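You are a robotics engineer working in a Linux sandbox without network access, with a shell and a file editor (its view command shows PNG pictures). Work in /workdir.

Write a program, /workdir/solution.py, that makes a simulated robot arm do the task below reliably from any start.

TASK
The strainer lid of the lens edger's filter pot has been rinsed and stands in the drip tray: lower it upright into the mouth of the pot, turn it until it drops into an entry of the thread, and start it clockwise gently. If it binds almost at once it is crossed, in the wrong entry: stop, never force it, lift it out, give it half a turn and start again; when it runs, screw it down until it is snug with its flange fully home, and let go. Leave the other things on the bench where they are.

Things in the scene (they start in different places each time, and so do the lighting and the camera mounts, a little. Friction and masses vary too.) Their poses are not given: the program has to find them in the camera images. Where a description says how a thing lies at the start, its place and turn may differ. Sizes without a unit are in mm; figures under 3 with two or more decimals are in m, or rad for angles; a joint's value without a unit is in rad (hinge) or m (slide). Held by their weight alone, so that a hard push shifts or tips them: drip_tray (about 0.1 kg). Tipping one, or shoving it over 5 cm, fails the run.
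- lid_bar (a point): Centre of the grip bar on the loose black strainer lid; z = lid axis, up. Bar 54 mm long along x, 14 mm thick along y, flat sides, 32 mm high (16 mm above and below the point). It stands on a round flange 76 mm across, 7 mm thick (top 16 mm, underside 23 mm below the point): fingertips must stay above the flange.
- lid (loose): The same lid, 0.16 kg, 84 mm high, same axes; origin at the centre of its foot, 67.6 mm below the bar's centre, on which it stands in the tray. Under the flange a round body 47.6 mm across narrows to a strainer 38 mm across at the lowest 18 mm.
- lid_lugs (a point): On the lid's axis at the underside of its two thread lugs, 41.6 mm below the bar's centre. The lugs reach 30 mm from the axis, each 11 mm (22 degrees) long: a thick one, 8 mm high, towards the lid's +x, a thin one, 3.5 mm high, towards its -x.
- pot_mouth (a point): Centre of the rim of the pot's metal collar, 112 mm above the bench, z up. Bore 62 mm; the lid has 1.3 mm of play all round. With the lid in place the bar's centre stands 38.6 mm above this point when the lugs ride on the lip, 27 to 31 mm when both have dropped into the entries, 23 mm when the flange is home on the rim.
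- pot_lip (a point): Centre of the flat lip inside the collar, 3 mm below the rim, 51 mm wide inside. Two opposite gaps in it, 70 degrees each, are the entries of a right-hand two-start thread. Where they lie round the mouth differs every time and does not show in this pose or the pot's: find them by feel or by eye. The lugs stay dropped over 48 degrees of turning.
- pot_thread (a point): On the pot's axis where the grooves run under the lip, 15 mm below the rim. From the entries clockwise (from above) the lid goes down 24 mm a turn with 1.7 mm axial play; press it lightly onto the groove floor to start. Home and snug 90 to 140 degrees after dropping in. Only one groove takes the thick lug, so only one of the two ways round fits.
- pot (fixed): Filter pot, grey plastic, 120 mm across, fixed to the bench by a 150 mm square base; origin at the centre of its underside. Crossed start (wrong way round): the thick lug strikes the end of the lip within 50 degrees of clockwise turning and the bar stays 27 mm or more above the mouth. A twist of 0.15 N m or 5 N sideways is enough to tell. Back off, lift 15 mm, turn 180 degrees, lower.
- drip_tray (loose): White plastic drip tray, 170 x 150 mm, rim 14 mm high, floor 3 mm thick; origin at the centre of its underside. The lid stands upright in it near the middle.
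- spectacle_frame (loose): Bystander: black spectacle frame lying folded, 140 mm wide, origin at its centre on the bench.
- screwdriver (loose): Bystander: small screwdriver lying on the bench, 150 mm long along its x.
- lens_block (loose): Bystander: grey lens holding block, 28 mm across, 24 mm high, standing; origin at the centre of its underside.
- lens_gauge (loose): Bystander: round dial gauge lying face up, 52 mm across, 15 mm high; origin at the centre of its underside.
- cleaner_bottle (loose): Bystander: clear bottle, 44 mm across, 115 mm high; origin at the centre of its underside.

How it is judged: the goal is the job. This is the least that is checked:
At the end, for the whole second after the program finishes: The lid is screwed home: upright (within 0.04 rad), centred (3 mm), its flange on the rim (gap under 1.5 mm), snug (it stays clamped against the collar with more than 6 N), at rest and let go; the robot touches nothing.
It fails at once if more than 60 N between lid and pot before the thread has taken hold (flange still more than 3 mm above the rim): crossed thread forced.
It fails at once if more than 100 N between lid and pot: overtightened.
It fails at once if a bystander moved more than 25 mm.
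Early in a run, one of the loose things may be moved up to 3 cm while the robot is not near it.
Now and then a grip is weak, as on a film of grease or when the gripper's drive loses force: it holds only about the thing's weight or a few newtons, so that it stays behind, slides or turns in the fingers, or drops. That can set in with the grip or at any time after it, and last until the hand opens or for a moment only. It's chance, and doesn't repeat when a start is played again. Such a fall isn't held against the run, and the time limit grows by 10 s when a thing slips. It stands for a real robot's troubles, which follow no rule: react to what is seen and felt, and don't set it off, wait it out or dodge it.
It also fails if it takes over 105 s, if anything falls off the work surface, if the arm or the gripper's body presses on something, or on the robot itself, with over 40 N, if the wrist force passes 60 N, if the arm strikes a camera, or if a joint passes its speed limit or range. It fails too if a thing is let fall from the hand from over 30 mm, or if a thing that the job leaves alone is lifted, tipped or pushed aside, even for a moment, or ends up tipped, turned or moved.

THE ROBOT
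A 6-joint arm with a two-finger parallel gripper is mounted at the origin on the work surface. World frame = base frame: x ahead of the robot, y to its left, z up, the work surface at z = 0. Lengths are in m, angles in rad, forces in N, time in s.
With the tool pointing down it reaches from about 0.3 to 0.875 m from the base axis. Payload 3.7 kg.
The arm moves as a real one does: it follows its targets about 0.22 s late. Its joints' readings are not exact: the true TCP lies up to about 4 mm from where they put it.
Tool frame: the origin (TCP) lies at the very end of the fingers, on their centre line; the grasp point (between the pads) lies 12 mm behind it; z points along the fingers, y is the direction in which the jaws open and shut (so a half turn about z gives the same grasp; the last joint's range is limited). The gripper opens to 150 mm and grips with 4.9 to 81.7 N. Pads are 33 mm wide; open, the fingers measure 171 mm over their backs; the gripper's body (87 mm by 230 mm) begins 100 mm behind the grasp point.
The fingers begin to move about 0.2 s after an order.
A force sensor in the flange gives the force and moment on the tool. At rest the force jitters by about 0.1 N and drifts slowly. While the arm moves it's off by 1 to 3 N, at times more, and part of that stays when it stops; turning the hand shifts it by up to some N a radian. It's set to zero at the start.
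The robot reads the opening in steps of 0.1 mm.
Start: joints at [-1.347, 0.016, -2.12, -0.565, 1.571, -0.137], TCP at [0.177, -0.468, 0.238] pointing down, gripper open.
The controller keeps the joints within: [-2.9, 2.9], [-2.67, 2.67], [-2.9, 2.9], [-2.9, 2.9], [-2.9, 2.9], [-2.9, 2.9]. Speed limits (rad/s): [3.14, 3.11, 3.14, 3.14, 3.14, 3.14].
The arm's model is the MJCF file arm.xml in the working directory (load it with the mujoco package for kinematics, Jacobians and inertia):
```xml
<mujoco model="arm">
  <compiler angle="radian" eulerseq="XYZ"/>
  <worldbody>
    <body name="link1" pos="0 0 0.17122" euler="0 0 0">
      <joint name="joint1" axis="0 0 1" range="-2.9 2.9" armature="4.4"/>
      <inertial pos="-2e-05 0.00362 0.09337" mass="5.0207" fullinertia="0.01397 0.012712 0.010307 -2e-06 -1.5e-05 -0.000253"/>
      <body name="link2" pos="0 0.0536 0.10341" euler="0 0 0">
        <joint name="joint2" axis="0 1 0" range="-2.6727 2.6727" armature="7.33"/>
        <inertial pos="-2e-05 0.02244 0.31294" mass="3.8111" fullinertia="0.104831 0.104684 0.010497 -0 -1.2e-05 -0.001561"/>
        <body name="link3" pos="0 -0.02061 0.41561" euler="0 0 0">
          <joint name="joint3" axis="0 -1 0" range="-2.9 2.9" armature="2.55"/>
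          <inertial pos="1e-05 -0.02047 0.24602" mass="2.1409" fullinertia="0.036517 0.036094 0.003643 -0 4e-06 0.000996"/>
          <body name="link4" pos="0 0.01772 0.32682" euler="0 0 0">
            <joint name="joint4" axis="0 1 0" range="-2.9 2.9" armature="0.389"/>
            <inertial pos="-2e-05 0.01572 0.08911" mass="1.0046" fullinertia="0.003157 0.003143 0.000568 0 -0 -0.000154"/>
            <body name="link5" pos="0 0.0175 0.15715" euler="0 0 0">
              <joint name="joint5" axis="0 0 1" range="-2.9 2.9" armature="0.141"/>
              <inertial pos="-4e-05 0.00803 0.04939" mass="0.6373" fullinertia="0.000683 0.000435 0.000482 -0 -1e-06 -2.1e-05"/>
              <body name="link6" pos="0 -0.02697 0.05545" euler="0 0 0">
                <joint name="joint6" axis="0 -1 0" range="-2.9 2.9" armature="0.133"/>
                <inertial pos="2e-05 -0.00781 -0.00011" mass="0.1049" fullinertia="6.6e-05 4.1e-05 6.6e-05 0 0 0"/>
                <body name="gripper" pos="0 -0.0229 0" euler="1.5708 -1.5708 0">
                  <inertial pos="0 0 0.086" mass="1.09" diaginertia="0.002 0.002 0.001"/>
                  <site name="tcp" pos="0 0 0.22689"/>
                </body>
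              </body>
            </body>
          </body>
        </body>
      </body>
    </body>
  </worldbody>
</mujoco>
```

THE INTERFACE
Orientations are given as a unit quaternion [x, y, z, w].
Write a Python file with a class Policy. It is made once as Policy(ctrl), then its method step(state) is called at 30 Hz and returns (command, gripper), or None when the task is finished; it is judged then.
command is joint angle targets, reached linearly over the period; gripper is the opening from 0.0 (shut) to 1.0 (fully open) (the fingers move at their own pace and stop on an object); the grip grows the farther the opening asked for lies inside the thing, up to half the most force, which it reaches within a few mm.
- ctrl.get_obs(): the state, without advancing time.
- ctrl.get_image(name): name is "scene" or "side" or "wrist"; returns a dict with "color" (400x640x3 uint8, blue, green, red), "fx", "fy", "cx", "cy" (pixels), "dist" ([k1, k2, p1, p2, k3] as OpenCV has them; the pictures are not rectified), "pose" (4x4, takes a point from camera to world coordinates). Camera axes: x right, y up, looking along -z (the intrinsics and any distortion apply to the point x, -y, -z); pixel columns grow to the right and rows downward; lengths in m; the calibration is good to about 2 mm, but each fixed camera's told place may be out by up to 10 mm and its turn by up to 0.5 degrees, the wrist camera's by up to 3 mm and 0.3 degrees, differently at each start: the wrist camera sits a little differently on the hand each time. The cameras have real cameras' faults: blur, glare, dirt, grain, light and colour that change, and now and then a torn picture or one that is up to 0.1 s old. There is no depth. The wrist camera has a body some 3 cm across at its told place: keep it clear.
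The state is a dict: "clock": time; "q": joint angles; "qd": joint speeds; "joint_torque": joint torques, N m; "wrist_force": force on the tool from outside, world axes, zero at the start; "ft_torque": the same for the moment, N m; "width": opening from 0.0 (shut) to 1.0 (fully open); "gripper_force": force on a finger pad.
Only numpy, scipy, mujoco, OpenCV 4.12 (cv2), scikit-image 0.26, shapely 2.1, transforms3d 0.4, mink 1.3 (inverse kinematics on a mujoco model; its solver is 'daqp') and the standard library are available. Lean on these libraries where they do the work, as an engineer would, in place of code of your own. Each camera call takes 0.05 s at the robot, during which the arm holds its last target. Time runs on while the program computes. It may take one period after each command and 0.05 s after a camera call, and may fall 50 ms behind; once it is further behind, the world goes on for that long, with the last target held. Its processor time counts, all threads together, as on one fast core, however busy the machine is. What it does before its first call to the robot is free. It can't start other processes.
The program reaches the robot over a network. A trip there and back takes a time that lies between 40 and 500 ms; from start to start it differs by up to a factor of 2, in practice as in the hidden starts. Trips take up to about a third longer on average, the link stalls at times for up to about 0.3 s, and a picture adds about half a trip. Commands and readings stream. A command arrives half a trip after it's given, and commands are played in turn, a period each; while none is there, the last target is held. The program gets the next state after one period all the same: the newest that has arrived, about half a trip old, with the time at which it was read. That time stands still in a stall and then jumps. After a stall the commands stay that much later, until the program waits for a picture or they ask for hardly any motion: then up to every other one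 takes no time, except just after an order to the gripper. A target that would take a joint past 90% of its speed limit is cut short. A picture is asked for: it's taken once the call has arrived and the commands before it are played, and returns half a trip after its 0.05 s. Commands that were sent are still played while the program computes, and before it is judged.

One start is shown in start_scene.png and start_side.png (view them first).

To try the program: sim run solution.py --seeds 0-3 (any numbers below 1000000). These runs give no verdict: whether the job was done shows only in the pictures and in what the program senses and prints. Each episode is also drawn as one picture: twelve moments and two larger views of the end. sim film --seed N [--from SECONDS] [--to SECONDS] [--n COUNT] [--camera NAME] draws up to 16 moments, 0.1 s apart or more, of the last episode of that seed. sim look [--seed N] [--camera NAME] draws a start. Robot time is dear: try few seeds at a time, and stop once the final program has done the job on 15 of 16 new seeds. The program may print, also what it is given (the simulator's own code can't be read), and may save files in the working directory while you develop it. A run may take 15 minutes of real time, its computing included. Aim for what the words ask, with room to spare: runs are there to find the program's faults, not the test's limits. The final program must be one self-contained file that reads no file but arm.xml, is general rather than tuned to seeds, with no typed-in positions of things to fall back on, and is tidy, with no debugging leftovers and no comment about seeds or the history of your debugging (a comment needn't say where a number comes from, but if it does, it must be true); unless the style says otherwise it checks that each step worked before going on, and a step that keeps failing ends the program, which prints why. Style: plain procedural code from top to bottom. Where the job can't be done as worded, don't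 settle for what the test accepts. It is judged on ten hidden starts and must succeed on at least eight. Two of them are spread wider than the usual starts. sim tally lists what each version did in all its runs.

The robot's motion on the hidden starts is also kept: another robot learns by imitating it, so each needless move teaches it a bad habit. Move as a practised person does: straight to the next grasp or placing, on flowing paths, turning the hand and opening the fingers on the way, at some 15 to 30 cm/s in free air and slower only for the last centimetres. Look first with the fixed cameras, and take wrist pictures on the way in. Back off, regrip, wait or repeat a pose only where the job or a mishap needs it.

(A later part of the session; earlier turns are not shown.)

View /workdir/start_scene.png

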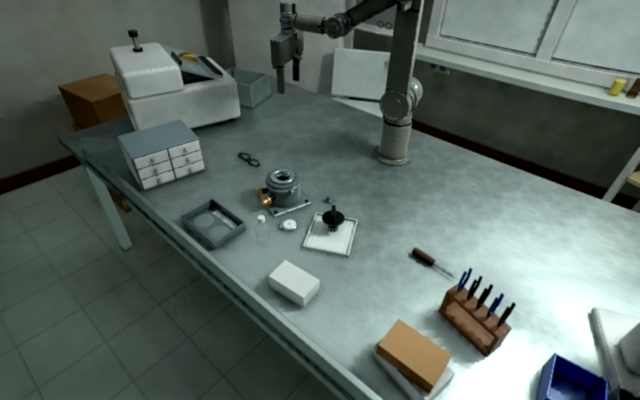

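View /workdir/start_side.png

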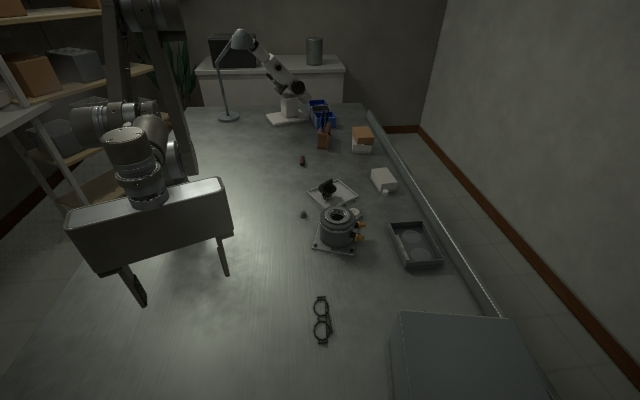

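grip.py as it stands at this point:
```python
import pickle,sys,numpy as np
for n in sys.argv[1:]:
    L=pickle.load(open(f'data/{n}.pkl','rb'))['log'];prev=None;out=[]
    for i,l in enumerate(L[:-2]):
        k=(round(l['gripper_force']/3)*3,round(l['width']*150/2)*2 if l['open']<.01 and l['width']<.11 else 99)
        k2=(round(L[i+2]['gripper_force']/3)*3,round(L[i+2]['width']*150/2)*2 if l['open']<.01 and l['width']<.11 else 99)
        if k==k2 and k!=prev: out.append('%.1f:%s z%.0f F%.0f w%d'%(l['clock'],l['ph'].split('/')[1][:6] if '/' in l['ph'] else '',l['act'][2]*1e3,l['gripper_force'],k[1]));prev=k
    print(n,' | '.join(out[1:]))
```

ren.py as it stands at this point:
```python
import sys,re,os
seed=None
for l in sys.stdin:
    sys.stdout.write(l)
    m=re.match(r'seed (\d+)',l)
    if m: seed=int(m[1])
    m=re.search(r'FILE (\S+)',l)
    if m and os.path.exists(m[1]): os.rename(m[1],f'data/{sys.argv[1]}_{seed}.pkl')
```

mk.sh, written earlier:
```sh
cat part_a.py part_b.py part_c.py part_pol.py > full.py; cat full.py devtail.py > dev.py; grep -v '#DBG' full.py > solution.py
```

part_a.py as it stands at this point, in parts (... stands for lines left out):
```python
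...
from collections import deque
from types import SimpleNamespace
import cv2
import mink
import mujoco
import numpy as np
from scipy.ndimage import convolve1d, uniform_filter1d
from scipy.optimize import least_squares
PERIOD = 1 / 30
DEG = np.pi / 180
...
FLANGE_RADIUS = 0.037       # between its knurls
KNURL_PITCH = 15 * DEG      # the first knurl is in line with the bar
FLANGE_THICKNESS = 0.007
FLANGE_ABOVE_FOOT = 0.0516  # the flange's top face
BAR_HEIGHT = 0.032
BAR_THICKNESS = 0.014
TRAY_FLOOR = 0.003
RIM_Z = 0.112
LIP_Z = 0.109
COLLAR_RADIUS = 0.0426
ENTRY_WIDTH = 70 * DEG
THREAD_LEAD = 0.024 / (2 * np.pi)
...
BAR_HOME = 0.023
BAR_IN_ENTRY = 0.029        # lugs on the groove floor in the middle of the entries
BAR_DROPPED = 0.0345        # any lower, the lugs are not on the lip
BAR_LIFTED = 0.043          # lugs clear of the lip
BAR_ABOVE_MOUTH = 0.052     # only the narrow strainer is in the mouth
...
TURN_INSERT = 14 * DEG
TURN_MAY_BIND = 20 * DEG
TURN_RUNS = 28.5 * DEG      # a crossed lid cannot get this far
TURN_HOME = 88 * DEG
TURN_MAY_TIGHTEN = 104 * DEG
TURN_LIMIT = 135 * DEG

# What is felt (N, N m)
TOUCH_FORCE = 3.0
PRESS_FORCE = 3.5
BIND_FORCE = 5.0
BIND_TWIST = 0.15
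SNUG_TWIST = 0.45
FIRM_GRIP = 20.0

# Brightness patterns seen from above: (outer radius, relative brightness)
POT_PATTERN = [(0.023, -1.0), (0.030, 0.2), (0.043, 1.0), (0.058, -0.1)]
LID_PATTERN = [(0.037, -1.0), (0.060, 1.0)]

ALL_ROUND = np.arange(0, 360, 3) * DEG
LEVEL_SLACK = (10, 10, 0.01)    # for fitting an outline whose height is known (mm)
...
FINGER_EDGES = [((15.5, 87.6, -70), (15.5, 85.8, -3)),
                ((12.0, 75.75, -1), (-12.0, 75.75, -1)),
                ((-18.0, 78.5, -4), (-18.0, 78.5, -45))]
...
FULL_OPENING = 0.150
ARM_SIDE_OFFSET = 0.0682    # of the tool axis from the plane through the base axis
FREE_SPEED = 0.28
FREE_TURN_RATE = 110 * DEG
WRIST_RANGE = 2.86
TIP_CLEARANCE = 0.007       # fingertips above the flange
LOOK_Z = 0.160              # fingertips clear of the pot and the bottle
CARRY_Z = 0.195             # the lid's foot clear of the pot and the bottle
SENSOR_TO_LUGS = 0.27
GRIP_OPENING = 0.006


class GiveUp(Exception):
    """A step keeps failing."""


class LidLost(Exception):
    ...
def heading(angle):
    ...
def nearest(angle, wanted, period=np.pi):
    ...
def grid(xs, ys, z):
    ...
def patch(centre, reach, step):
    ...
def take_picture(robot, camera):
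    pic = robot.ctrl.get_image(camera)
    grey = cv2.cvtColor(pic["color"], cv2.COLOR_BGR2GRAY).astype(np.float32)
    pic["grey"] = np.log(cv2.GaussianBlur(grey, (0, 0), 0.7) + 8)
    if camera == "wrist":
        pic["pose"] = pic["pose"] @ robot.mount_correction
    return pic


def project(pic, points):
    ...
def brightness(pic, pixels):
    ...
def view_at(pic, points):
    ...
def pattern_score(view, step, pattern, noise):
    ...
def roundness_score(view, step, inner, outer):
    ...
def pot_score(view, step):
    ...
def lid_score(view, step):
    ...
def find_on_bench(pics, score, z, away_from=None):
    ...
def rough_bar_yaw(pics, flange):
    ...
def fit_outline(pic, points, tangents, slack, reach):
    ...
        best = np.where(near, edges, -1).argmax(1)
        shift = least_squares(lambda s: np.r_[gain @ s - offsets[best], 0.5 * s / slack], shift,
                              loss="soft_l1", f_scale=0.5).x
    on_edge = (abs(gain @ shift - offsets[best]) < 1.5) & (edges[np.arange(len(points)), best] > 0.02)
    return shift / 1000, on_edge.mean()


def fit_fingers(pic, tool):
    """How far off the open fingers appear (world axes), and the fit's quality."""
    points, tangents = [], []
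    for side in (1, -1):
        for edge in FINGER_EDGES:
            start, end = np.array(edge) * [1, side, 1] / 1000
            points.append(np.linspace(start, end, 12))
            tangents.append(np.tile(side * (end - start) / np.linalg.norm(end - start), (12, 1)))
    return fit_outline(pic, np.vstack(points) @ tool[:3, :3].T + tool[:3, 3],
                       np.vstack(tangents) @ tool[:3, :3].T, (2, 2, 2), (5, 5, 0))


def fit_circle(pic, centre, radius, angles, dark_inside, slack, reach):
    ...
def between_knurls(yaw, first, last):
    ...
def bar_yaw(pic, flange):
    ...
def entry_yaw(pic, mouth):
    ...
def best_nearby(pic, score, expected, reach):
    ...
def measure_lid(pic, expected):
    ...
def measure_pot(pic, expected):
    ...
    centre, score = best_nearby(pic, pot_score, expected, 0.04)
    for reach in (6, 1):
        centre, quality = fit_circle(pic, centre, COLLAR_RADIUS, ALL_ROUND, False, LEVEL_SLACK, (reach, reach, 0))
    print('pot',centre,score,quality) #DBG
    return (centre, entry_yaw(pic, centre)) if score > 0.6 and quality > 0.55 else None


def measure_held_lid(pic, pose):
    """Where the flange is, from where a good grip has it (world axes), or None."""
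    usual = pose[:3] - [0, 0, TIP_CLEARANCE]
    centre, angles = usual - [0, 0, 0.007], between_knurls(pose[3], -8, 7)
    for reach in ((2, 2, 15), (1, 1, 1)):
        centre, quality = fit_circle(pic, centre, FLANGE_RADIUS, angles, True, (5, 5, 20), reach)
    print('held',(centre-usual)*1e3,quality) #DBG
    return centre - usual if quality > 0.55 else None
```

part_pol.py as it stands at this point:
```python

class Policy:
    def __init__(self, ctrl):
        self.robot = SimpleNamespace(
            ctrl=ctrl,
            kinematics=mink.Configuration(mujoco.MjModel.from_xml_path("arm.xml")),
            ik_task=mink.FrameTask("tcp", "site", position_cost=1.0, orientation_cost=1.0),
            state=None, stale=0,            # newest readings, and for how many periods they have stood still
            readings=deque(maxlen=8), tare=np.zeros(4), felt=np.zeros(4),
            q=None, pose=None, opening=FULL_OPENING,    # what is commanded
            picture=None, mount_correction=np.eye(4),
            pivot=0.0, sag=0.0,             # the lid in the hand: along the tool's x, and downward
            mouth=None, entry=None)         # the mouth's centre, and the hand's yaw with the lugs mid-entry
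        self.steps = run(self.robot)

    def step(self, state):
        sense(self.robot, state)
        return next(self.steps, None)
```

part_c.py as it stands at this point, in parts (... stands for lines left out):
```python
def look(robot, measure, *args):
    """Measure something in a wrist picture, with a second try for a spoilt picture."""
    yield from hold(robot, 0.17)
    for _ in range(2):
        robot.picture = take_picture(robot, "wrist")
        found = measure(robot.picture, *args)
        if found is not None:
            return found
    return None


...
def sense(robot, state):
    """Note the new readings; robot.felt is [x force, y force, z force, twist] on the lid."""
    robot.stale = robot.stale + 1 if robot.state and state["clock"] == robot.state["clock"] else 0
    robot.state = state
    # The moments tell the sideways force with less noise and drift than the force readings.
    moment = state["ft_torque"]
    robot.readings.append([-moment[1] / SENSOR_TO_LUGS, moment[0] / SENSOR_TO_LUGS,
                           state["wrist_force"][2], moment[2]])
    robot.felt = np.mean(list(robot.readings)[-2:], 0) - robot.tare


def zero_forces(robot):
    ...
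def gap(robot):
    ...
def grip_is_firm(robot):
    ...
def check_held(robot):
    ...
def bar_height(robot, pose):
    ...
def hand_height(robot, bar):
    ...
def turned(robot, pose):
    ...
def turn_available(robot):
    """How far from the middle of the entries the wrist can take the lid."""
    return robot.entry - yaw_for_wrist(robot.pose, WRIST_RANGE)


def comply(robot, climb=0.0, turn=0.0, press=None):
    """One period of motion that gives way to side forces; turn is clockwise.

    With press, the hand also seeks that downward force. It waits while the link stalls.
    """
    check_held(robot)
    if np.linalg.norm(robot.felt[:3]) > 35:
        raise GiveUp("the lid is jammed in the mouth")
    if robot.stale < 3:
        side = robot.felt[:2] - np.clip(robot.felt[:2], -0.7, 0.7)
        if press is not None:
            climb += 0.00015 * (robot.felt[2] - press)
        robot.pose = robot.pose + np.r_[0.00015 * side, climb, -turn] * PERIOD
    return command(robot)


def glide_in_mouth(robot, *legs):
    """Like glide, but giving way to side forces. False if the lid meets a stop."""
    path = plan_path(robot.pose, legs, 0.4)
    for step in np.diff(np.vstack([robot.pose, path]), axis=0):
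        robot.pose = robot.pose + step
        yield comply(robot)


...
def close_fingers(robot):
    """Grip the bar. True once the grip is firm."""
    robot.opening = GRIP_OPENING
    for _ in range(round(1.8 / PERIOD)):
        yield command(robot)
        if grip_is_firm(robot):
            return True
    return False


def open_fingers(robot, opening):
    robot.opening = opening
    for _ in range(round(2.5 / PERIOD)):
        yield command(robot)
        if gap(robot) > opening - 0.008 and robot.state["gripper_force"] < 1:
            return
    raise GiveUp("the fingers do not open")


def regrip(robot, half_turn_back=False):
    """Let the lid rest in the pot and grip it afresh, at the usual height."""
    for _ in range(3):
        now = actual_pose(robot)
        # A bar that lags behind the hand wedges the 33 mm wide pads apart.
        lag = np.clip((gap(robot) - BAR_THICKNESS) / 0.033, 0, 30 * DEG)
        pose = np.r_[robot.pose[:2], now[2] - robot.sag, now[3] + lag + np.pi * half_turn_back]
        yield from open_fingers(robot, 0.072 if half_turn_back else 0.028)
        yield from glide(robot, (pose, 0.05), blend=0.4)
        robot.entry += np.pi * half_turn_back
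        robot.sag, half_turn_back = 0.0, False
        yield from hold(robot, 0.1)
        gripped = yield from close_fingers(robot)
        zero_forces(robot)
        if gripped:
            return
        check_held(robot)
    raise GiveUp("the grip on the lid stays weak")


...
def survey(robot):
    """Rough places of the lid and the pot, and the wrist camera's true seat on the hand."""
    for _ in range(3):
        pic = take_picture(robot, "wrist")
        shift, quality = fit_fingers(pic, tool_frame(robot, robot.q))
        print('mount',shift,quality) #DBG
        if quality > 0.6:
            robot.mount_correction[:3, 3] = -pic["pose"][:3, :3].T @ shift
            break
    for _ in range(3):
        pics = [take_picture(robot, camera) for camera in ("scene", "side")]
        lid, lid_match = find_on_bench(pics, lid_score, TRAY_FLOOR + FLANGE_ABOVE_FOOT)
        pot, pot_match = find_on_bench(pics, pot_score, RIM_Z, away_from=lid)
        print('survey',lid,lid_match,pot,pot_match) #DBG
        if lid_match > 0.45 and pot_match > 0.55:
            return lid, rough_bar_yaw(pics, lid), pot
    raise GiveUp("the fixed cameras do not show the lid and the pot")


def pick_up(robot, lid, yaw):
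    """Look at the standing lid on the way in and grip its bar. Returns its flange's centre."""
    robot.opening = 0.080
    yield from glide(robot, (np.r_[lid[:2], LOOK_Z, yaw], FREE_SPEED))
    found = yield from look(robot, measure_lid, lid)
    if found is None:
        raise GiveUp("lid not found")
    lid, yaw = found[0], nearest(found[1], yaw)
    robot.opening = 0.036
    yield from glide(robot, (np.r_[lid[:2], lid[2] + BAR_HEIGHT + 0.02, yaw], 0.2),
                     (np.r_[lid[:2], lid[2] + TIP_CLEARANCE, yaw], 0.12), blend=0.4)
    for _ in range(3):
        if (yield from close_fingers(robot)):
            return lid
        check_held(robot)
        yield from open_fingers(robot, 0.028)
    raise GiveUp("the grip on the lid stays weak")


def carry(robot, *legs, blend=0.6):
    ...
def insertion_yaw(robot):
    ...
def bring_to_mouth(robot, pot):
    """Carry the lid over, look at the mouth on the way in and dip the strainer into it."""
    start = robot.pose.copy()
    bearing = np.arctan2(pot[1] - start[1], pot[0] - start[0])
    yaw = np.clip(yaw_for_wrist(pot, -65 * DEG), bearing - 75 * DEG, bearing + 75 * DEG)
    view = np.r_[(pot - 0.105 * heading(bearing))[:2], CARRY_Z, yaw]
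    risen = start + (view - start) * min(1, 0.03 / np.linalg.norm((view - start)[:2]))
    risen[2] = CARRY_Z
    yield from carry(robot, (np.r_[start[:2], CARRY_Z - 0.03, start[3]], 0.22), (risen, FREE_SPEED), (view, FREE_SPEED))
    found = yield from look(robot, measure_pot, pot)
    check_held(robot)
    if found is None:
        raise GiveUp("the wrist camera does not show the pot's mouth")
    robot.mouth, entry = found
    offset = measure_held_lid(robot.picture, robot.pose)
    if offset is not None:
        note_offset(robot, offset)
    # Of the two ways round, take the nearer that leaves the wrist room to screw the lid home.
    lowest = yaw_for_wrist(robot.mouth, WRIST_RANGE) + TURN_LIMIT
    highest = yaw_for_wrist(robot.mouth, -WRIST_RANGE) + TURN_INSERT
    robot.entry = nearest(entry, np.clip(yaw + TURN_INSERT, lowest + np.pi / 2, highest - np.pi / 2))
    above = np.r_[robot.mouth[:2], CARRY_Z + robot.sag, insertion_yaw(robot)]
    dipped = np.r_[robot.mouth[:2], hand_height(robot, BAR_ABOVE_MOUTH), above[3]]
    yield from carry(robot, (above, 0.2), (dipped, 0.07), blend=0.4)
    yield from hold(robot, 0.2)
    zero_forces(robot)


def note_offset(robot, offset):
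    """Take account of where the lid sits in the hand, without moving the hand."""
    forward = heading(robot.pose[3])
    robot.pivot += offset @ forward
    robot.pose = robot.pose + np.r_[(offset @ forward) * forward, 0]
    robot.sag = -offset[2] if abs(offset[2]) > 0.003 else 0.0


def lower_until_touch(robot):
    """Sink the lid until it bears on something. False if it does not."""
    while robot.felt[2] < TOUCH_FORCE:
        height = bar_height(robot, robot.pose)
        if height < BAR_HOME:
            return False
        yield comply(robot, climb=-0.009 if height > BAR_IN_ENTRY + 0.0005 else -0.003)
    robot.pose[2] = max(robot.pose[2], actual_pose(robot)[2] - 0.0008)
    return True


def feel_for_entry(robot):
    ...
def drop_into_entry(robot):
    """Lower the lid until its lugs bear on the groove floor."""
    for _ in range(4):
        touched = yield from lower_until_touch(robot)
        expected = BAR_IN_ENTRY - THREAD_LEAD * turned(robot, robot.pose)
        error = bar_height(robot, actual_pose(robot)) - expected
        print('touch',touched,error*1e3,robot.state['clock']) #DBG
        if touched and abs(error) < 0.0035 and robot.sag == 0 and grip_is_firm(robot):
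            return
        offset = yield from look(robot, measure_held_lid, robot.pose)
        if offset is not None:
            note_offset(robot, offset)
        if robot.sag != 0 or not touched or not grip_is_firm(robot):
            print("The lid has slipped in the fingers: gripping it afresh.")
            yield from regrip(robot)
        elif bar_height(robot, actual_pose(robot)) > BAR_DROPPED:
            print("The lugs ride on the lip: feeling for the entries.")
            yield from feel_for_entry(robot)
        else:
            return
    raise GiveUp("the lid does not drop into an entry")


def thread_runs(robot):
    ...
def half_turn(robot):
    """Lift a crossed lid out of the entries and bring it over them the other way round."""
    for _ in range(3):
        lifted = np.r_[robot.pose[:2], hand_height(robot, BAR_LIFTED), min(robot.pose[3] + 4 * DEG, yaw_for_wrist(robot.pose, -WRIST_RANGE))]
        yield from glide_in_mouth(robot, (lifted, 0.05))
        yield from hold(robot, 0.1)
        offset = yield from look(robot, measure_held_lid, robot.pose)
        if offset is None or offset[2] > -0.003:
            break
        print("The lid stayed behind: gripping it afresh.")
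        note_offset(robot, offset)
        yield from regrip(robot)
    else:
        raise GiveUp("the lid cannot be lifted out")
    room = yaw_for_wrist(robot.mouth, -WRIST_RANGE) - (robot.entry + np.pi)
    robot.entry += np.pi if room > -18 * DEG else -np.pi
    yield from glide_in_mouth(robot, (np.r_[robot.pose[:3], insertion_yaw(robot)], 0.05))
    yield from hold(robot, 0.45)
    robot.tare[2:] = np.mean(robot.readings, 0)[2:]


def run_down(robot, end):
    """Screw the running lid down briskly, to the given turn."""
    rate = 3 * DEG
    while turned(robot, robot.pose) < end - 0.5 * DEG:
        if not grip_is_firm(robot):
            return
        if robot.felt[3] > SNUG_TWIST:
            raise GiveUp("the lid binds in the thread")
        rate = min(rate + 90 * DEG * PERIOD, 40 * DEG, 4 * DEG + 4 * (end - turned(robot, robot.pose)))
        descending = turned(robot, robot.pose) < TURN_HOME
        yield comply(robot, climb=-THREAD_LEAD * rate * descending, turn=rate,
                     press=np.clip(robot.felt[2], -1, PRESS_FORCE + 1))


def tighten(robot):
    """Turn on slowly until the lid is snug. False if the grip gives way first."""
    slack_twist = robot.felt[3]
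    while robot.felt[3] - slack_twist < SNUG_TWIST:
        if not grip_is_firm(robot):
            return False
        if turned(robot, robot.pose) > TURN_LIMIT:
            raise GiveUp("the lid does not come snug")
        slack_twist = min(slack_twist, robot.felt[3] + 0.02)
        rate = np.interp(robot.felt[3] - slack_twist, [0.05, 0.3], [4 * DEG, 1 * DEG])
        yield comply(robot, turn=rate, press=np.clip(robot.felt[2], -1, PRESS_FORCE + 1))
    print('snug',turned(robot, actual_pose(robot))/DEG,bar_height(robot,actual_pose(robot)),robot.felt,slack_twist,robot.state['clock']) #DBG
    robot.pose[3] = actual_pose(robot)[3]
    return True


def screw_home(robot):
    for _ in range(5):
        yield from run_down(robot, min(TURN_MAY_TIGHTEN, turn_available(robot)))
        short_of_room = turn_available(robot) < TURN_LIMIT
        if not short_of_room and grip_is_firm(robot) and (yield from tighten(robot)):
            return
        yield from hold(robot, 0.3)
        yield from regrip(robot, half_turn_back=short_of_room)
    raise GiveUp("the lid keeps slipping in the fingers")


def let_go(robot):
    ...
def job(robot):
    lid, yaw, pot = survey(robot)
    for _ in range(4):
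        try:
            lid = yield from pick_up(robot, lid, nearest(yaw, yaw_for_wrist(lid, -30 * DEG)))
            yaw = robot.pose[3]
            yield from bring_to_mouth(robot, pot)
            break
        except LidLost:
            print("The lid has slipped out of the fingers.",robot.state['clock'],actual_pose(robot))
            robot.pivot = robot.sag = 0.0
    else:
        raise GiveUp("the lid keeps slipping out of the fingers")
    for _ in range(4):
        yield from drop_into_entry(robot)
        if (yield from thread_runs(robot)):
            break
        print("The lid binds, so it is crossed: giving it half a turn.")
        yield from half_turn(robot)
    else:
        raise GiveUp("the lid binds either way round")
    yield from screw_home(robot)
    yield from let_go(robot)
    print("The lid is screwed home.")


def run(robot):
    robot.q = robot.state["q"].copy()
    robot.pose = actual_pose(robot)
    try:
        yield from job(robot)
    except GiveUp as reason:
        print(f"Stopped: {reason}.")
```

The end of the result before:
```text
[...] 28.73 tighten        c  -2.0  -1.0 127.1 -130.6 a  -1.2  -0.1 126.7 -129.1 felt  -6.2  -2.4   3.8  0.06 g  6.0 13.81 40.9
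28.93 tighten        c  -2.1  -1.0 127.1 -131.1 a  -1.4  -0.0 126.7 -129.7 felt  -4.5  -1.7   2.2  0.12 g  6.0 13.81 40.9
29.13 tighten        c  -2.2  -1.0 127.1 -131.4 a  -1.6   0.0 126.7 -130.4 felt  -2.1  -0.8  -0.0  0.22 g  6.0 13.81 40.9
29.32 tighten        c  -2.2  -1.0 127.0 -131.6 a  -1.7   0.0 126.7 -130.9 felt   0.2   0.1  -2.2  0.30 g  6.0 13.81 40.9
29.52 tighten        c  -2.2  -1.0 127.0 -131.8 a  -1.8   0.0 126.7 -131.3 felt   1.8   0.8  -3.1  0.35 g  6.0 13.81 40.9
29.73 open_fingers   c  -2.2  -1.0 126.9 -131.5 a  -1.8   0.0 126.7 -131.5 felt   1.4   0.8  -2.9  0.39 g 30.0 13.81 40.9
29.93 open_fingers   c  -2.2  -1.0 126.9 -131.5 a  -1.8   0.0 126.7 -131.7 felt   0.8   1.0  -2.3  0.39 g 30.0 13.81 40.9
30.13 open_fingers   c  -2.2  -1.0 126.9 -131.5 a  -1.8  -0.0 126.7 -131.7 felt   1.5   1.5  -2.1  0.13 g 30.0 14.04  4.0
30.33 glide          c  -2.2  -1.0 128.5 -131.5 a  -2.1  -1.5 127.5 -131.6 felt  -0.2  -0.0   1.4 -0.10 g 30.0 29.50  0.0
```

```bash
cd /workdir; python - <<'E'
s=open('part_a.py').read()
s=s.replace('FIRM_GRIP = 20.0','FIRM_GRIP = 35.0            # a sound grip gives 41')
s=s.replace('PRESS_FORCE = 3.5','PRESS_FORCE = (2.5, 7.0)    # light press onto the groove floor: from, to\nRUNNING_FORCE = (-2.0, 5.0)')
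s=s.replace('''        pic["pose"] = pic["pose"] @ robot.mount_correction
''','''        if robot.told_mount is None:
            robot.told_mount = np.linalg.inv(tool_frame(robot, robot.state["q"])) @ pic["pose"]
        pic["tool"] = pic["pose"] @ np.linalg.inv(robot.told_mount)
        pic["pose"] = pic["pose"] @ robot.mount_correction
''')
s=s.replace('def fit_fingers(pic, tool):','def fit_fingers(pic):').replace('''    points, tangents = [], []
    for side''','''    tool, points, tangents = pic["tool"], [], []
    for side''')
a=s.index('def measure_held_lid')
s=s[:a]+'''def measure_held_lid(pic):
    """Where the flange is, from where a good grip has it (in the tool's axes), or None."""
    tool = pic["tool"]
    usual = tool[:3, 3] + TIP_CLEARANCE * tool[:3, 2]
    centre, angles = usual - [0, 0, 0.007], between_knurls(np.arctan2(tool[1, 0], tool[0, 0]), -8, 7)
    for reach in ((2, 2, 15), (1, 1, 1)):
        centre, quality = fit_circle(pic, centre, FLANGE_RADIUS, angles, True, (5, 5, 20), reach)
    print('held',(centre-usual)@tool[:3,:3]*1e3,quality,'lag',(ROBOT.pose[:3]-ROBOT.pivot*heading(ROBOT.pose[3])-tool[:3,3])*1e3) #DBG
    return (centre - usual) @ tool[:3, :3] if quality > 0.55 else None

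'''
open('part_a.py','w').write(s)
s=open('part_pol.py').read()
s=s.replace('picture=None, mount','picture=None, told_mount=None, mount').replace("mouth=None, entry=None)         # the mouth's centre, and the hand's yaw with the lugs mid-entry","mouth=None, entry=None,         # the mouth's centre, and the hand's yaw with the lugs mid-entry\n            doubt=0.0)                      # added uncertainty of that yaw")
open('part_pol.py','w').write(s)
E
cat > part_c.py <<'E'

def look(robot, measure, *args):
    """Measure something in a wrist picture, with a second try for a spoilt picture."""
    yield from hold(robot, 0.27)
    for _ in range(2):
        robot.picture = take_picture(robot, "wrist")
        found = measure(robot.picture, *args)
        if found is not None:
            return found
    return None


# ---------------------------------------------------------------- feeling

def sense(robot, state):
    """Note the new readings; robot.felt is [x force, y force, z force, twist] on the lid."""
    robot.stale = robot.stale + 1 if robot.state and state["clock"] == robot.state["clock"] else 0
    robot.state = state
    # The moments tell the sideways force with less noise and drift than the force readings.
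    moment = state["ft_torque"]
    robot.readings.append([-moment[1] / SENSOR_TO_LUGS, moment[0] / SENSOR_TO_LUGS,
                           state["wrist_force"][2], moment[2]])
    robot.felt = np.mean(list(robot.readings)[-2:], 0) - robot.tare


def zero_forces(robot):
    robot.tare = np.mean(robot.readings, 0)
    robot.felt = np.zeros(4)


def side_force(robot):
    return np.linalg.norm(robot.felt[:2])


def gap(robot):
    return robot.state["width"] * FULL_OPENING


def grip_is_firm(robot):
    return robot.state["gripper_force"] > FIRM_GRIP and abs(gap(robot) - BAR_THICKNESS) < 0.002


def check_held(robot):
    if gap(robot) < BAR_THICKNESS - 0.003:
        raise LidLost


def note_lid_in_hand(robot, offset):
    """Take account of where the lid sits in the hand, without moving the hand."""
    if offset is not None:
        robot.pose = robot.pose + np.r_[(offset[0] - robot.pivot) * heading(robot.pose[3]), 0]
        robot.pivot = offset[0]
        robot.sag = offset[2] if abs(offset[2]) > 0.003 else 0.0


def bar_height(robot, pose):
    return pose[2] - TIP_CLEARANCE - robot.sag + BAR_HEIGHT / 2 - RIM_Z


def hand_height(robot, bar):
    return bar + TIP_CLEARANCE + robot.sag - BAR_HEIGHT / 2 + RIM_Z


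def turned(robot, pose):
    return robot.entry - pose[3]


def turn_available(robot):
    """How far from the middle of the entries the wrist can take the lid."""
    return robot.entry - yaw_for_wrist(robot.mouth, WRIST_RANGE)


def within_wrist_range(robot, yaw):
    return np.clip(yaw, yaw_for_wrist(robot.mouth, WRIST_RANGE), yaw_for_wrist(robot.mouth, -WRIST_RANGE))


def comply(robot, climb=0.0, turn=0.0, press=(-np.inf, np.inf)):
    """One period of motion in the mouth that gives way to side forces; turn is clockwise.

    The downward force is kept within press. The hand waits while the link stalls.
    """
    check_held(robot)
    if np.linalg.norm(robot.felt[:3]) > 40:
        robot.pose = actual_pose(robot)
        raise GiveUp("the lid is jammed in the mouth")
    if robot.stale < 3:
        excess = robot.felt[:3] - np.clip(robot.felt[:3], [-0.7, -0.7, press[0]], [0.7, 0.7, press[1]])
        robot.pose = robot.pose + np.r_[COMPLIANCE * excess + [0, 0, climb], -turn] * PERIOD
    return command(robot)


def glide_in_mouth(robot, *legs):
    """Like glide, but giving way to side forces."""
    path = plan_path(robot.pose, legs, 0.4)
    for step in np.diff(np.vstack([robot.pose, path]), axis=0):
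        robot.pose = robot.pose + step
        yield comply(robot)


# ---------------------------------------------------------------- the hand

def close_fingers(robot):
    """Grip the bar. True once the grip is firm."""
    robot.opening, touching = GRIP_OPENING, 0
    for _ in range(round(2.0 / PERIOD)):
        yield command(robot)
        if grip_is_firm(robot):
            return True
        check_held(robot)
        touching += robot.state["gripper_force"] > 1 and not robot.stale
        if touching > 8:
            break
    return False


def open_fingers(robot, opening):
    robot.opening = opening
    for _ in range(round(2.5 / PERIOD)):
        yield command(robot)
        if gap(robot) > opening - 0.008 and robot.state["gripper_force"] < 1:
            return
    raise GiveUp("the fingers do not open")


def grip(robot):
    for _ in range(4):
        if (yield from close_fingers(robot)):
            return
        print("The grip is weak: gripping afresh.")
        yield from open_fingers(robot, EASED_OPENING)
    raise GiveUp("the grip on the lid stays weak")


def regrip(robot, pose, half_turn_back=False):
    """Leave the lid standing where it is and grip it afresh at the given pose."""
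    if half_turn_back:
        yield from open_fingers(robot, CLEAR_OPENING)
        yield from glide(robot, (pose + [0, 0, 0, np.pi], 0.05), blend=0.4)
        robot.entry += np.pi
    else:
        robot.opening = EASED_OPENING
        yield from glide(robot, (pose, 0.1), blend=0.3)
        yield from open_fingers(robot, EASED_OPENING)
    robot.sag = 0.0
    yield from grip(robot)
    zero_forces(robot)


def regrip_in_place(robot, half_turn_back=False):
    now = actual_pose(robot)
    # A bar that lags behind the hand wedges the pads apart.
    lag = np.clip((gap(robot) - BAR_THICKNESS) / PAD_WIDTH, 0, 30 * DEG)
    yaw = robot.pose[3] if half_turn_back and lag < DEG else now[3] + lag
    yield from regrip(robot, np.r_[robot.pose[:2], now[2] - robot.sag, yaw], half_turn_back)


# ---------------------------------------------------------------- fetching the lid

def survey(robot):
    """Rough places of the lid and the pot, and the wrist camera's true seat on the hand."""
    for _ in range(3):
        pic = take_picture(robot, "wrist")
        shift, quality = fit_fingers(pic)
        print('mount',shift,quality) #DBG
        if quality > 0.6:
            robot.mount_correction[:3, 3] = -pic["pose"][:3, :3].T @ shift
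            break
    for _ in range(3):
        pics = [take_picture(robot, camera) for camera in ("scene", "side")]
        lid, lid_match = find_on_bench(pics, lid_score, TRAY_FLOOR + FLANGE_ABOVE_FOOT)
        pot, pot_match = find_on_bench(pics, pot_score, RIM_Z, away_from=lid)
        print('survey',lid,lid_match,pot,pot_match) #DBG
        if lid_match > 0.45 and pot_match > 0.55:
            return lid, rough_bar_yaw(pics, lid), pot
    raise GiveUp("the fixed cameras do not show the lid and the pot")


def pick_up(robot, lid, yaw):
    """Look at the standing lid on the way in and grip its bar. Returns its flange's centre."""
    robot.opening = 0.080
    yield from glide(robot, (np.r_[lid[:2], LOOK_Z, yaw], FREE_SPEED))
    found = yield from look(robot, measure_lid, lid)
    if found is None:
        raise GiveUp("lid not found")
    lid, yaw = found[0], nearest(found[1], yaw)
    robot.opening = 0.036
    yield from glide(robot, (np.r_[lid[:2], lid[2] + BAR_HEIGHT + 0.02, yaw], 0.2),
                     (np.r_[lid[:2], lid[2] + TIP_CLEARANCE, yaw], 0.12), blend=0.4)
    yield from grip(robot)
    return lid


def carry(robot, *legs, blend=0.6, abort_below=0.0):
    """Glide with the lid. False, and cut short, if the grip is felt to fail below abort_below."""
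    for step in glide(robot, *legs, blend=blend):
        check_held(robot)
        if robot.pose[2] < abort_below and not grip_is_firm(robot):
            return False
        yield step
    return True


def carry_to_pot(robot, pot):
    """Lift the lid and carry it to just short of the pot, where the camera sees past it."""
    start = robot.pose.copy()
    bearing = np.arctan2(pot[1] - start[1], pot[0] - start[0])
    yaw = np.clip(yaw_for_wrist(pot, -65 * DEG), bearing - 75 * DEG, bearing + 75 * DEG)
    view = np.r_[(pot - 0.105 * heading(bearing))[:2], CARRY_Z, yaw]
    risen = start + (view - start) * min(1, 0.03 / np.linalg.norm((view - start)[:2]))
    risen[2] = CARRY_Z
    legs = [(np.r_[start[:2], CARRY_Z - 0.03, start[3]], 0.22), (risen, FREE_SPEED), (view, FREE_SPEED)]
    for _ in range(5):
        if (yield from carry(robot, *legs, abort_below=start[2] + 0.02)):
            return
        print("The grip is weak: gripping afresh.")
        yield from regrip(robot, start)
    raise GiveUp("the grip on the lid stays weak")


def dip_into_mouth(robot, pot):
    """Find the mouth and its entries, line the lid up with them and dip the strainer in."""
    found = yield from look(robot, measure_pot, pot)
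    check_held(robot)
    if found is None:
        raise GiveUp("the wrist camera does not show the pot's mouth")
    robot.mouth, entry = found
    note_lid_in_hand(robot, measure_held_lid(robot.picture))
    # Of the two ways round, take the nearer that leaves the wrist room to screw the lid home.
    lowest = yaw_for_wrist(robot.mouth, WRIST_RANGE) + TURN_LIMIT
    highest = yaw_for_wrist(robot.mouth, -WRIST_RANGE) + TURN_INSERT
    robot.entry = nearest(entry, np.clip(robot.pose[3] + TURN_INSERT, lowest + np.pi / 2, highest - np.pi / 2))
    above = np.r_[robot.mouth[:2], CARRY_Z + robot.sag, robot.entry - TURN_INSERT]
    dipped = np.r_[robot.mouth[:2], hand_height(robot, BAR_ABOVE_MOUTH), above[3]]
    yield from carry(robot, (above, 0.2), (dipped, 0.07), blend=0.4)
    for _ in range(robot.readings.maxlen):
        robot.pose = robot.pose - [0, 0, SINK_SPEED * PERIOD, 0]
        yield command(robot)
    zero_forces(robot)


# ---------------------------------------------------------------- starting the thread

def lower_until_touch(robot):
    """Sink the lid until it bears on something. False if it does not."""
    while robot.felt[2] < TOUCH_FORCE:
        height = bar_height(robot, robot.pose)
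        if height < BAR_HOME:
            return False
        floor = BAR_IN_ENTRY - THREAD_LEAD * turned(robot, robot.pose)
        yield comply(robot, climb=-SINK_SPEED if height > floor + 0.0015 else -SINK_SPEED / 3)
    robot.pose[2] = max(robot.pose[2], actual_pose(robot)[2] - 0.0005)
    return True


def feel_for_entry(robot):
    """Turn the lid on the lip under a light press until it drops."""
    start = robot.pose[3]
    clockwise = 1 if start + 140 * DEG > yaw_for_wrist(robot.mouth, -WRIST_RANGE) else -1
    while bar_height(robot, actual_pose(robot)) > BAR_DROPPED + 0.002:
        if abs(robot.pose[3] - start) > 140 * DEG or abs(robot.felt[3]) > 2 * BIND_TWIST:
            return
        if robot.felt[2] > PRESS_FORCE[0]:
            yield comply(robot, turn=clockwise * 20 * DEG, press=PRESS_FORCE)
        else:
            yield comply(robot, climb=-SINK_SPEED / 2)
    robot.entry = nearest(robot.entry, robot.pose[3])
    if abs(turned(robot, robot.pose)) > TURN_MAY_BIND:
        robot.entry, robot.doubt = robot.pose[3] - clockwise * 15 * DEG, 12 * DEG


def drop_into_entry(robot):
    """Lower the lid until its lugs bear on the groove floor."""
    for _ in range(5):
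        touched = yield from lower_until_touch(robot)
        expected = BAR_IN_ENTRY - THREAD_LEAD * turned(robot, robot.pose)
        error = bar_height(robot, actual_pose(robot)) - expected
        print('touch',touched,error*1e3,robot.state['clock']) #DBG
        if touched and abs(error) < 0.0035 and robot.sag == 0 and grip_is_firm(robot):
            return
        note_lid_in_hand(robot, (yield from look(robot, measure_held_lid)))
        if robot.sag != 0 or not touched or not grip_is_firm(robot):
            print("The lid has slipped in the fingers: gripping afresh.")
            yield from regrip_in_place(robot)
        elif bar_height(robot, actual_pose(robot)) > BAR_DROPPED:
            print("The lugs have not dropped: feeling for the entries.")
            yield from feel_for_entry(robot)
        else:
            return
    raise GiveUp("the lid does not drop into an entry")


def thread_runs(robot):
    """Start the lid gently clockwise. False, and eased back, if it binds."""
    slow_from, runs_at = TURN_MAY_BIND - robot.doubt, TURN_RUNS + robot.doubt
    if turn_available(robot) < runs_at + 5 * DEG:
        yield from regrip_in_place(robot, half_turn_back=True)
    least_side, regrips = np.inf, 0
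    while turned(robot, actual_pose(robot)) < runs_at:
        least_side = min(least_side, side_force(robot))
        pushed_aside = side_force(robot) > least_side + BIND_FORCE and robot.felt[3] > BIND_TWIST / 2
        if robot.felt[3] > BIND_TWIST or pushed_aside:
            print('bind',turned(robot, actual_pose(robot))/DEG,robot.felt,robot.state['clock']) #DBG
            robot.pose[3] = within_wrist_range(robot, actual_pose(robot)[3] + 2 * DEG)
            return False
        if not grip_is_firm(robot):
            regrips += 1
            if regrips > 4:
                raise GiveUp("the grip on the lid stays weak")
            print("The grip is weak: gripping afresh.")
            yield from regrip_in_place(robot)
        rate = np.interp(turned(robot, robot.pose), [slow_from - 4 * DEG, slow_from], [12 * DEG, 3 * DEG])
        yield comply(robot, climb=-THREAD_LEAD * rate, turn=rate, press=PRESS_FORCE)
    return True


def half_turn(robot):
    """Lift a crossed lid out of the entries and bring it over them the other way round."""
    resting = np.r_[robot.pose[:2], actual_pose(robot)[2], within_wrist_range(robot, robot.pose[3] + 4 * DEG)]
    for _ in range(4):
        yield from glide_in_mouth(robot, (np.r_[robot.pose[:2], hand_height(robot, BAR_LIFTED), resting[3]], 0.05))
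        offset = yield from look(robot, measure_held_lid)
        if grip_is_firm(robot) and (offset is None or offset[2] < 0.003):
            break
        print("The lid has slipped in the fingers: gripping afresh.")
        yield from regrip(robot, resting)
    else:
        raise GiveUp("the lid cannot be lifted out")
    note_lid_in_hand(robot, offset)
    room = yaw_for_wrist(robot.mouth, -WRIST_RANGE) - (robot.entry + np.pi)
    robot.entry += np.pi if room > -18 * DEG else -np.pi
    yaw = within_wrist_range(robot, robot.entry - TURN_INSERT + robot.doubt)
    yield from glide_in_mouth(robot, (np.r_[robot.pose[:3], yaw], 0.05))
    for _ in range(round(0.4 / PERIOD)):
        yield comply(robot)
    robot.tare[2:] = np.mean(robot.readings, 0)[2:]
    robot.felt[2:] = 0


def start_thread(robot):
    for _ in range(4):
        yield from drop_into_entry(robot)
        if (yield from thread_runs(robot)):
            return
        print("The lid binds, so it is crossed: giving it half a turn.")
        yield from half_turn(robot)
    raise GiveUp("the lid binds either way round")


# ---------------------------------------------------------------- screwing it home

def run_down(robot, end):
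    """Screw the running lid down briskly, to the given turn."""
    rate = 3 * DEG
    while turned(robot, robot.pose) < end - 0.5 * DEG and grip_is_firm(robot):
        if robot.felt[3] > SNUG_TWIST:
            robot.pose = actual_pose(robot)
            raise GiveUp("the lid binds in the thread")
        if side_force(robot) < 2 and abs(robot.felt[3]) < BIND_TWIST:
            robot.tare[3] += 0.1 * robot.felt[3]    # the sensor's zero shifts as the hand turns
        rate = min(rate + 90 * DEG * PERIOD, 40 * DEG, 5 * DEG + 4 * (end - turned(robot, robot.pose)))
        descending = turned(robot, robot.pose) < TURN_HOME
        yield comply(robot, climb=-THREAD_LEAD * rate * descending, turn=rate, press=RUNNING_FORCE)


def tighten(robot):
    """Turn on slowly until the lid is snug. False if the grip gives way first."""
    while robot.felt[3] < SNUG_TWIST:
        if not grip_is_firm(robot):
            return False
        if turned(robot, robot.pose) > TURN_LIMIT + robot.doubt:
            raise GiveUp("the lid does not come snug")
        rate = np.interp(robot.felt[3], [0.1, 0.35], [4.5 * DEG, 1.2 * DEG])
        yield comply(robot, turn=rate, press=RUNNING_FORCE)
    print('snug',turned(robot, actual_pose(robot))/DEG,bar_height(robot,actual_pose(robot)),robot.felt,robot.state['clock']) #DBG
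    robot.pose[3] = actual_pose(robot)[3]
    return True


def screw_home(robot):
    for _ in range(6):
        yield from run_down(robot, min(TURN_MAY_TIGHTEN - robot.doubt, turn_available(robot)))
        short_of_room = turn_available(robot) < TURN_LIMIT + robot.doubt
        if not short_of_room and (yield from tighten(robot)):
            return
        yield from hold(robot, 0.3)
        yield from regrip_in_place(robot, half_turn_back=short_of_room)
    raise GiveUp("the lid keeps slipping in the fingers")


def let_go(robot):
    yield from open_fingers(robot, EASED_OPENING)
    yield from glide(robot, (robot.pose + [0, 0, 0.06, 0], 0.15), blend=0.4)
    yield from hold(robot, 0.3)


# ---------------------------------------------------------------- the job

def job(robot):
    lid, yaw, pot = survey(robot)
    for _ in range(4):
        try:
            lid = yield from pick_up(robot, lid, nearest(yaw, yaw_for_wrist(lid, -30 * DEG)))
            yaw = robot.pose[3]
            yield from carry_to_pot(robot, pot)
            yield from dip_into_mouth(robot, pot)
            break
        except LidLost:
            print("The lid has slipped out of the fingers.",robot.state['clock'],actual_pose(robot))
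            robot.pivot = robot.sag = 0.0
    else:
        raise GiveUp("the lid keeps slipping out of the fingers")
    yield from start_thread(robot)
    yield from screw_home(robot)
    yield from let_go(robot)
    print("The lid is screwed home.")


def run(robot):
    robot.q = robot.state["q"].copy()
    robot.pose = actual_pose(robot)
    try:
        yield from job(robot)
    except GiveUp as reason:
        print(f"Stopped: {reason}.")

E
sed -i 's/^GRIP_OPENING = 0.006/PAD_WIDTH = 0.033\nGRIP_OPENING = 0.006\nEASED_OPENING = 0.028\nCLEAR_OPENING = 0.072       # the hand can turn round the bar\nSINK_SPEED = 0.009\nCOMPLIANCE = 0.00015        # m\/s for each N/' part_a.py
cat > clamp.py <<'E'

_lg=let_go
def let_go(robot):
    yield from open_fingers(robot, EASED_OPENING)
    yield from hold(robot,1.5)
    yield from grip(robot); zero_forces(robot); tr=[]
    for i in range(100):
        yield comply(robot,turn=-2*DEG); tr.append(robot.felt[3])
    print('LOOSEN',np.array(tr[::6]).round(2))
E
sh mk.sh; cat full.py clamp.py devtail.py > devc.py;  sim run devc.py --seeds 4-7 | python ren.py d | grep -v 'FILE\|drawn\|printed'; python grip.py d_4 d_5 d_6 d_7
```

```text
seed 4: ran (44.53 s, 0.07 s of it while the program computed)
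  peaks (forces smoothed over 0.04 s; joint_speed as a share of its limit): {'wrist_N': 10.81, 'joint_speed': 0.61}
    mount [-0.0008 -0.0014 -0.0019] 0.9166666666666666
    survey [ 0.51   -0.126   0.0546] 0.614454 [0.678 0.206 0.112] 1.2969608
    lid [ 0.5183 -0.1191  0.0546] 0.82736695 0.9583333333333334
    pot [0.6833 0.2074 0.112 ] 1.2781374 0.8583333333333333
    held [-0.0289  0.151   2.7923] 0.9777777777777777 lag [ 0.4622  0.8354 -0.5856]
    touch True 0.558526308415689 13.5917
    bind 20.550061670519863 [5.8187 2.4502 2.295  0.1618] 15.0
    The lid binds, so it is crossed: giving it half a turn.
    held [-0.1591  0.0538  3.0742] 0.9777777777777777 lag [1.4682 0.0121 3.2532]
    The lid has slipped in the fingers: gripping afresh.
    held [1.3052 0.0252 2.648 ] 0.9333333333333333 lag [ 0.2657 -0.1178  0.5176]
    touch True 0.8378319592252138 23.2167
    snug 115.21787538640645 0.023781753194103347 [-0.6967  0.2191 -3.8942  0.457 ] 36.9833
    LOOSEN [ 0.05  0.04 -0.13 -0.26 -0.21 -0.16 -0.1  -0.09 -0.06 -0.03 -0.03 -0.02 -0.02 -0.04 -0.02 -0.02 -0.01]
    The lid is screwed home.
seed 5: ran (46.63 s, 0.07 s of it while the program computed)
  peaks (forces smoothed over 0.04 s; joint_speed as a share of its limit): {'wrist_N': 15.49, 'joint_speed': 0.61}
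    mount [-0.0004 -0.0031 -0.0019] 0.9722222222222222
    survey [0.438  0.334  0.0546] 0.72446054 [ 0.57  -0.25   0.112] 1.0466082
    lid [0.4392 0.3358 0.0546] 0.8259345 1.0
    pot [ 0.5676 -0.2484  0.112 ] 1.3547118 0.9833333333333333
    held [-0.1969  0.5962  2.4491] 0.9333333333333333 lag [-0.3779 -2.4653 -0.5244]
    touch True 0.9279948229216107 15.1667
    bind 26.353547353729653 [1.6018 0.8447 7.1559 0.152 ] 18.5167
    The lid binds, so it is crossed: giving it half a turn.
    held [-0.0412  0.5631  2.7878] 0.9333333333333333 lag [ 0.7617 -0.3032  2.5718]
    touch True 13.535368182241772 22.9167
    held [-0.5368  0.2283  4.2672] 1.0 lag [ 0.4833 -0.2676  2.8474]
    The lid has slipped in the fingers: gripping afresh.
    touch True 5.823301171707221 24.8417
    held [2.9842 1.2455 2.1005] 0.8 lag [-1.5076  0.6333 -0.5009]
    snug 116.92618968742028 0.028396019640406098 [6.538  0.8721 0.3945 0.4603] 39.0667
    LOOSEN [ 0.16  0.15  0.09 -0.24 -0.27 -0.2  -0.17 -0.06 -0.04 -0.03 -0.05 -0.03 -0.05 -0.05 -0.03 -0.05 -0.03]
    The lid is screwed home.
seed 6: ran (45.37 s, 0.06 s of it while the program computed)
  peaks (forces smoothed over 0.04 s; joint_speed as a share of its limit): {'wrist_N': 28.83, 'joint_speed': 0.67}
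    mount [-0.0017 -0.0009  0.0011] 1.0
    survey [ 0.694  -0.198   0.0546] 0.7842101 [0.598 0.266 0.112] 1.2446963
    lid [ 0.685  -0.203   0.0546] 0.7626651 1.0
    pot [0.5898 0.2589 0.112 ] 1.3347073 0.9666666666666667
    held [0.5314 0.2806 1.8901] 0.9777777777777777 lag [-0.6395  1.5078 -0.3417]
    touch True 1.080612992746425 13.5667
    bind 23.02115139227578 [2.9241 3.7941 5.5815 0.1567] 15.975
    The lid binds, so it is crossed: giving it half a turn.
    held [0.2239 0.2056 2.7469] 0.9777777777777777 lag [0.8657 0.7933 3.3538]
    touch True 13.599447771273466 20.3417
    held [ 0.1329 -0.0354  1.7284] 0.9333333333333333 lag [-0.4443 -0.3812 -0.1466]
    The lugs have not dropped: feeling for the entries.
    touch True 20.373518799309135 29.25
    held [0.3275 0.2764 2.6187] 1.0 lag [-0.6865 -0.117   0.3386]
    The lugs have not dropped: feeling for the entries.
    touch True 3.595960518674345 31.5167
    held [0.2677 0.244  3.0507] 1.0 lag [-1.0864 -0.9632 -0.4354]
    The lid has slipped in the fingers: gripping afresh.
    touch True 0.4417890902632775 33.5
    Stopped: the lid binds in the thread.
seed 7: ran (39.9 s, 0.15 s of it while the program computed)
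  peaks (forces smoothed over 0.04 s; joint_speed as a share of its limit): {'wrist_N': 16.06, 'joint_speed': 0.22}
    mount [-0.0003 -0.0003  0.0001] 0.9722222222222222
    survey [0.534  0.338  0.0546] 0.5991199 [ 0.534 -0.262  0.112] 1.213615
    lid [0.5392 0.3346 0.0546] 0.85303897 1.0
    pot [ 0.5387 -0.2682  0.112 ] 1.3201041 1.0
    held [0.3631 0.1837 3.5041] 1.0 lag [-0.4171 -1.0679  0.0108]
    touch True -2.4185758966734325 15.9583
    held [0.0015 0.0831 3.3562] 1.0 lag [-0.8656  0.6446 -0.3379]
    The lid has slipped in the fingers: gripping afresh.
    touch False -3.9344145976921254 18.2917
    held [ 1.22    0.1499 -2.7964] 1.0 lag [ 0.0229  0.0282 -0.0518]
    The lid has slipped in the fingers: gripping afresh.
    touch False -5.289687053464113 19.825
    held [ 1.3886  0.1526 -3.0431] 1.0 lag [ 0.1965 -0.0292  0.1451]
    The lid has slipped in the fingers: gripping afresh.
    touch True -2.386747051902775 21.9167
    snug 116.82873825672412 0.020614721214716844 [ 0.1931 -2.2276 -0.3117  0.4642] 32.6583
    LOOSEN [ 0.04  0.04 -0.25 -0.26 -0.22 -0.21 -0.19 -0.19 -0.16 -0.14 -0.12 -0.12 -0.09 -0.09 -0.09 -0.08 -0.08]
    The lid is screwed home.
4 run
d_4 5.6:carry_ z62 F41 w14 | 16.0:start_ z141 F41 w99 | 16.7:start_ z143 F0 w99 | 17.3:start_ z132 F41 w14 | 29.4:screw_ z127 F41 w99 | 29.8:screw_ z127 F0 w99 | 32.9:screw_ z127 F41 w14 | 37.0:let_go z127 F41 w99 | 37.5:let_go z127 F0 w99 | 39.6:let_go z127 F41 w14
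d_5 7.0:carry_ z62 F41 w14 | 23.2:start_ z141 F41 w99 | 23.9:start_ z144 F1 w99 | 24.5:start_ z137 F41 w14 | 25.1:start_ z137 F41 w99 | 25.9:start_ z136 F0 w99 | 29.2:start_ z137 F41 w14 | 39.1:let_go z131 F41 w99 | 39.6:let_go z131 F0 w99 | 41.8:let_go z131 F41 w14
d_6 5.6:carry_ z63 F41 w14 | 31.8:start_ z135 F41 w99 | 32.4:start_ z134 F0 w99 | 33.0:start_ z131 F41 w14
d_7 6.6:carry_ z62 F41 w14 | 16.2:start_ z132 F41 w99 | 16.9:start_ z132 F0 w99 | 17.4:start_ z129 F41 w14 | 17.6:start_ z129 F19 w14 | 18.6:start_ z126 F18 w99 | 19.2:start_ z126 F0 w99 | 19.7:start_ z126 F41 w14 | 20.1:start_ z126 F41 w99 | 20.7:start_ z126 F0 w99 | 21.2:start_ z129 F41 w14 | 32.7:let_go z124 F41 w99 | 33.1:let_go z124 F0 w99 | 35.1:let_go z124 F41 w14
```

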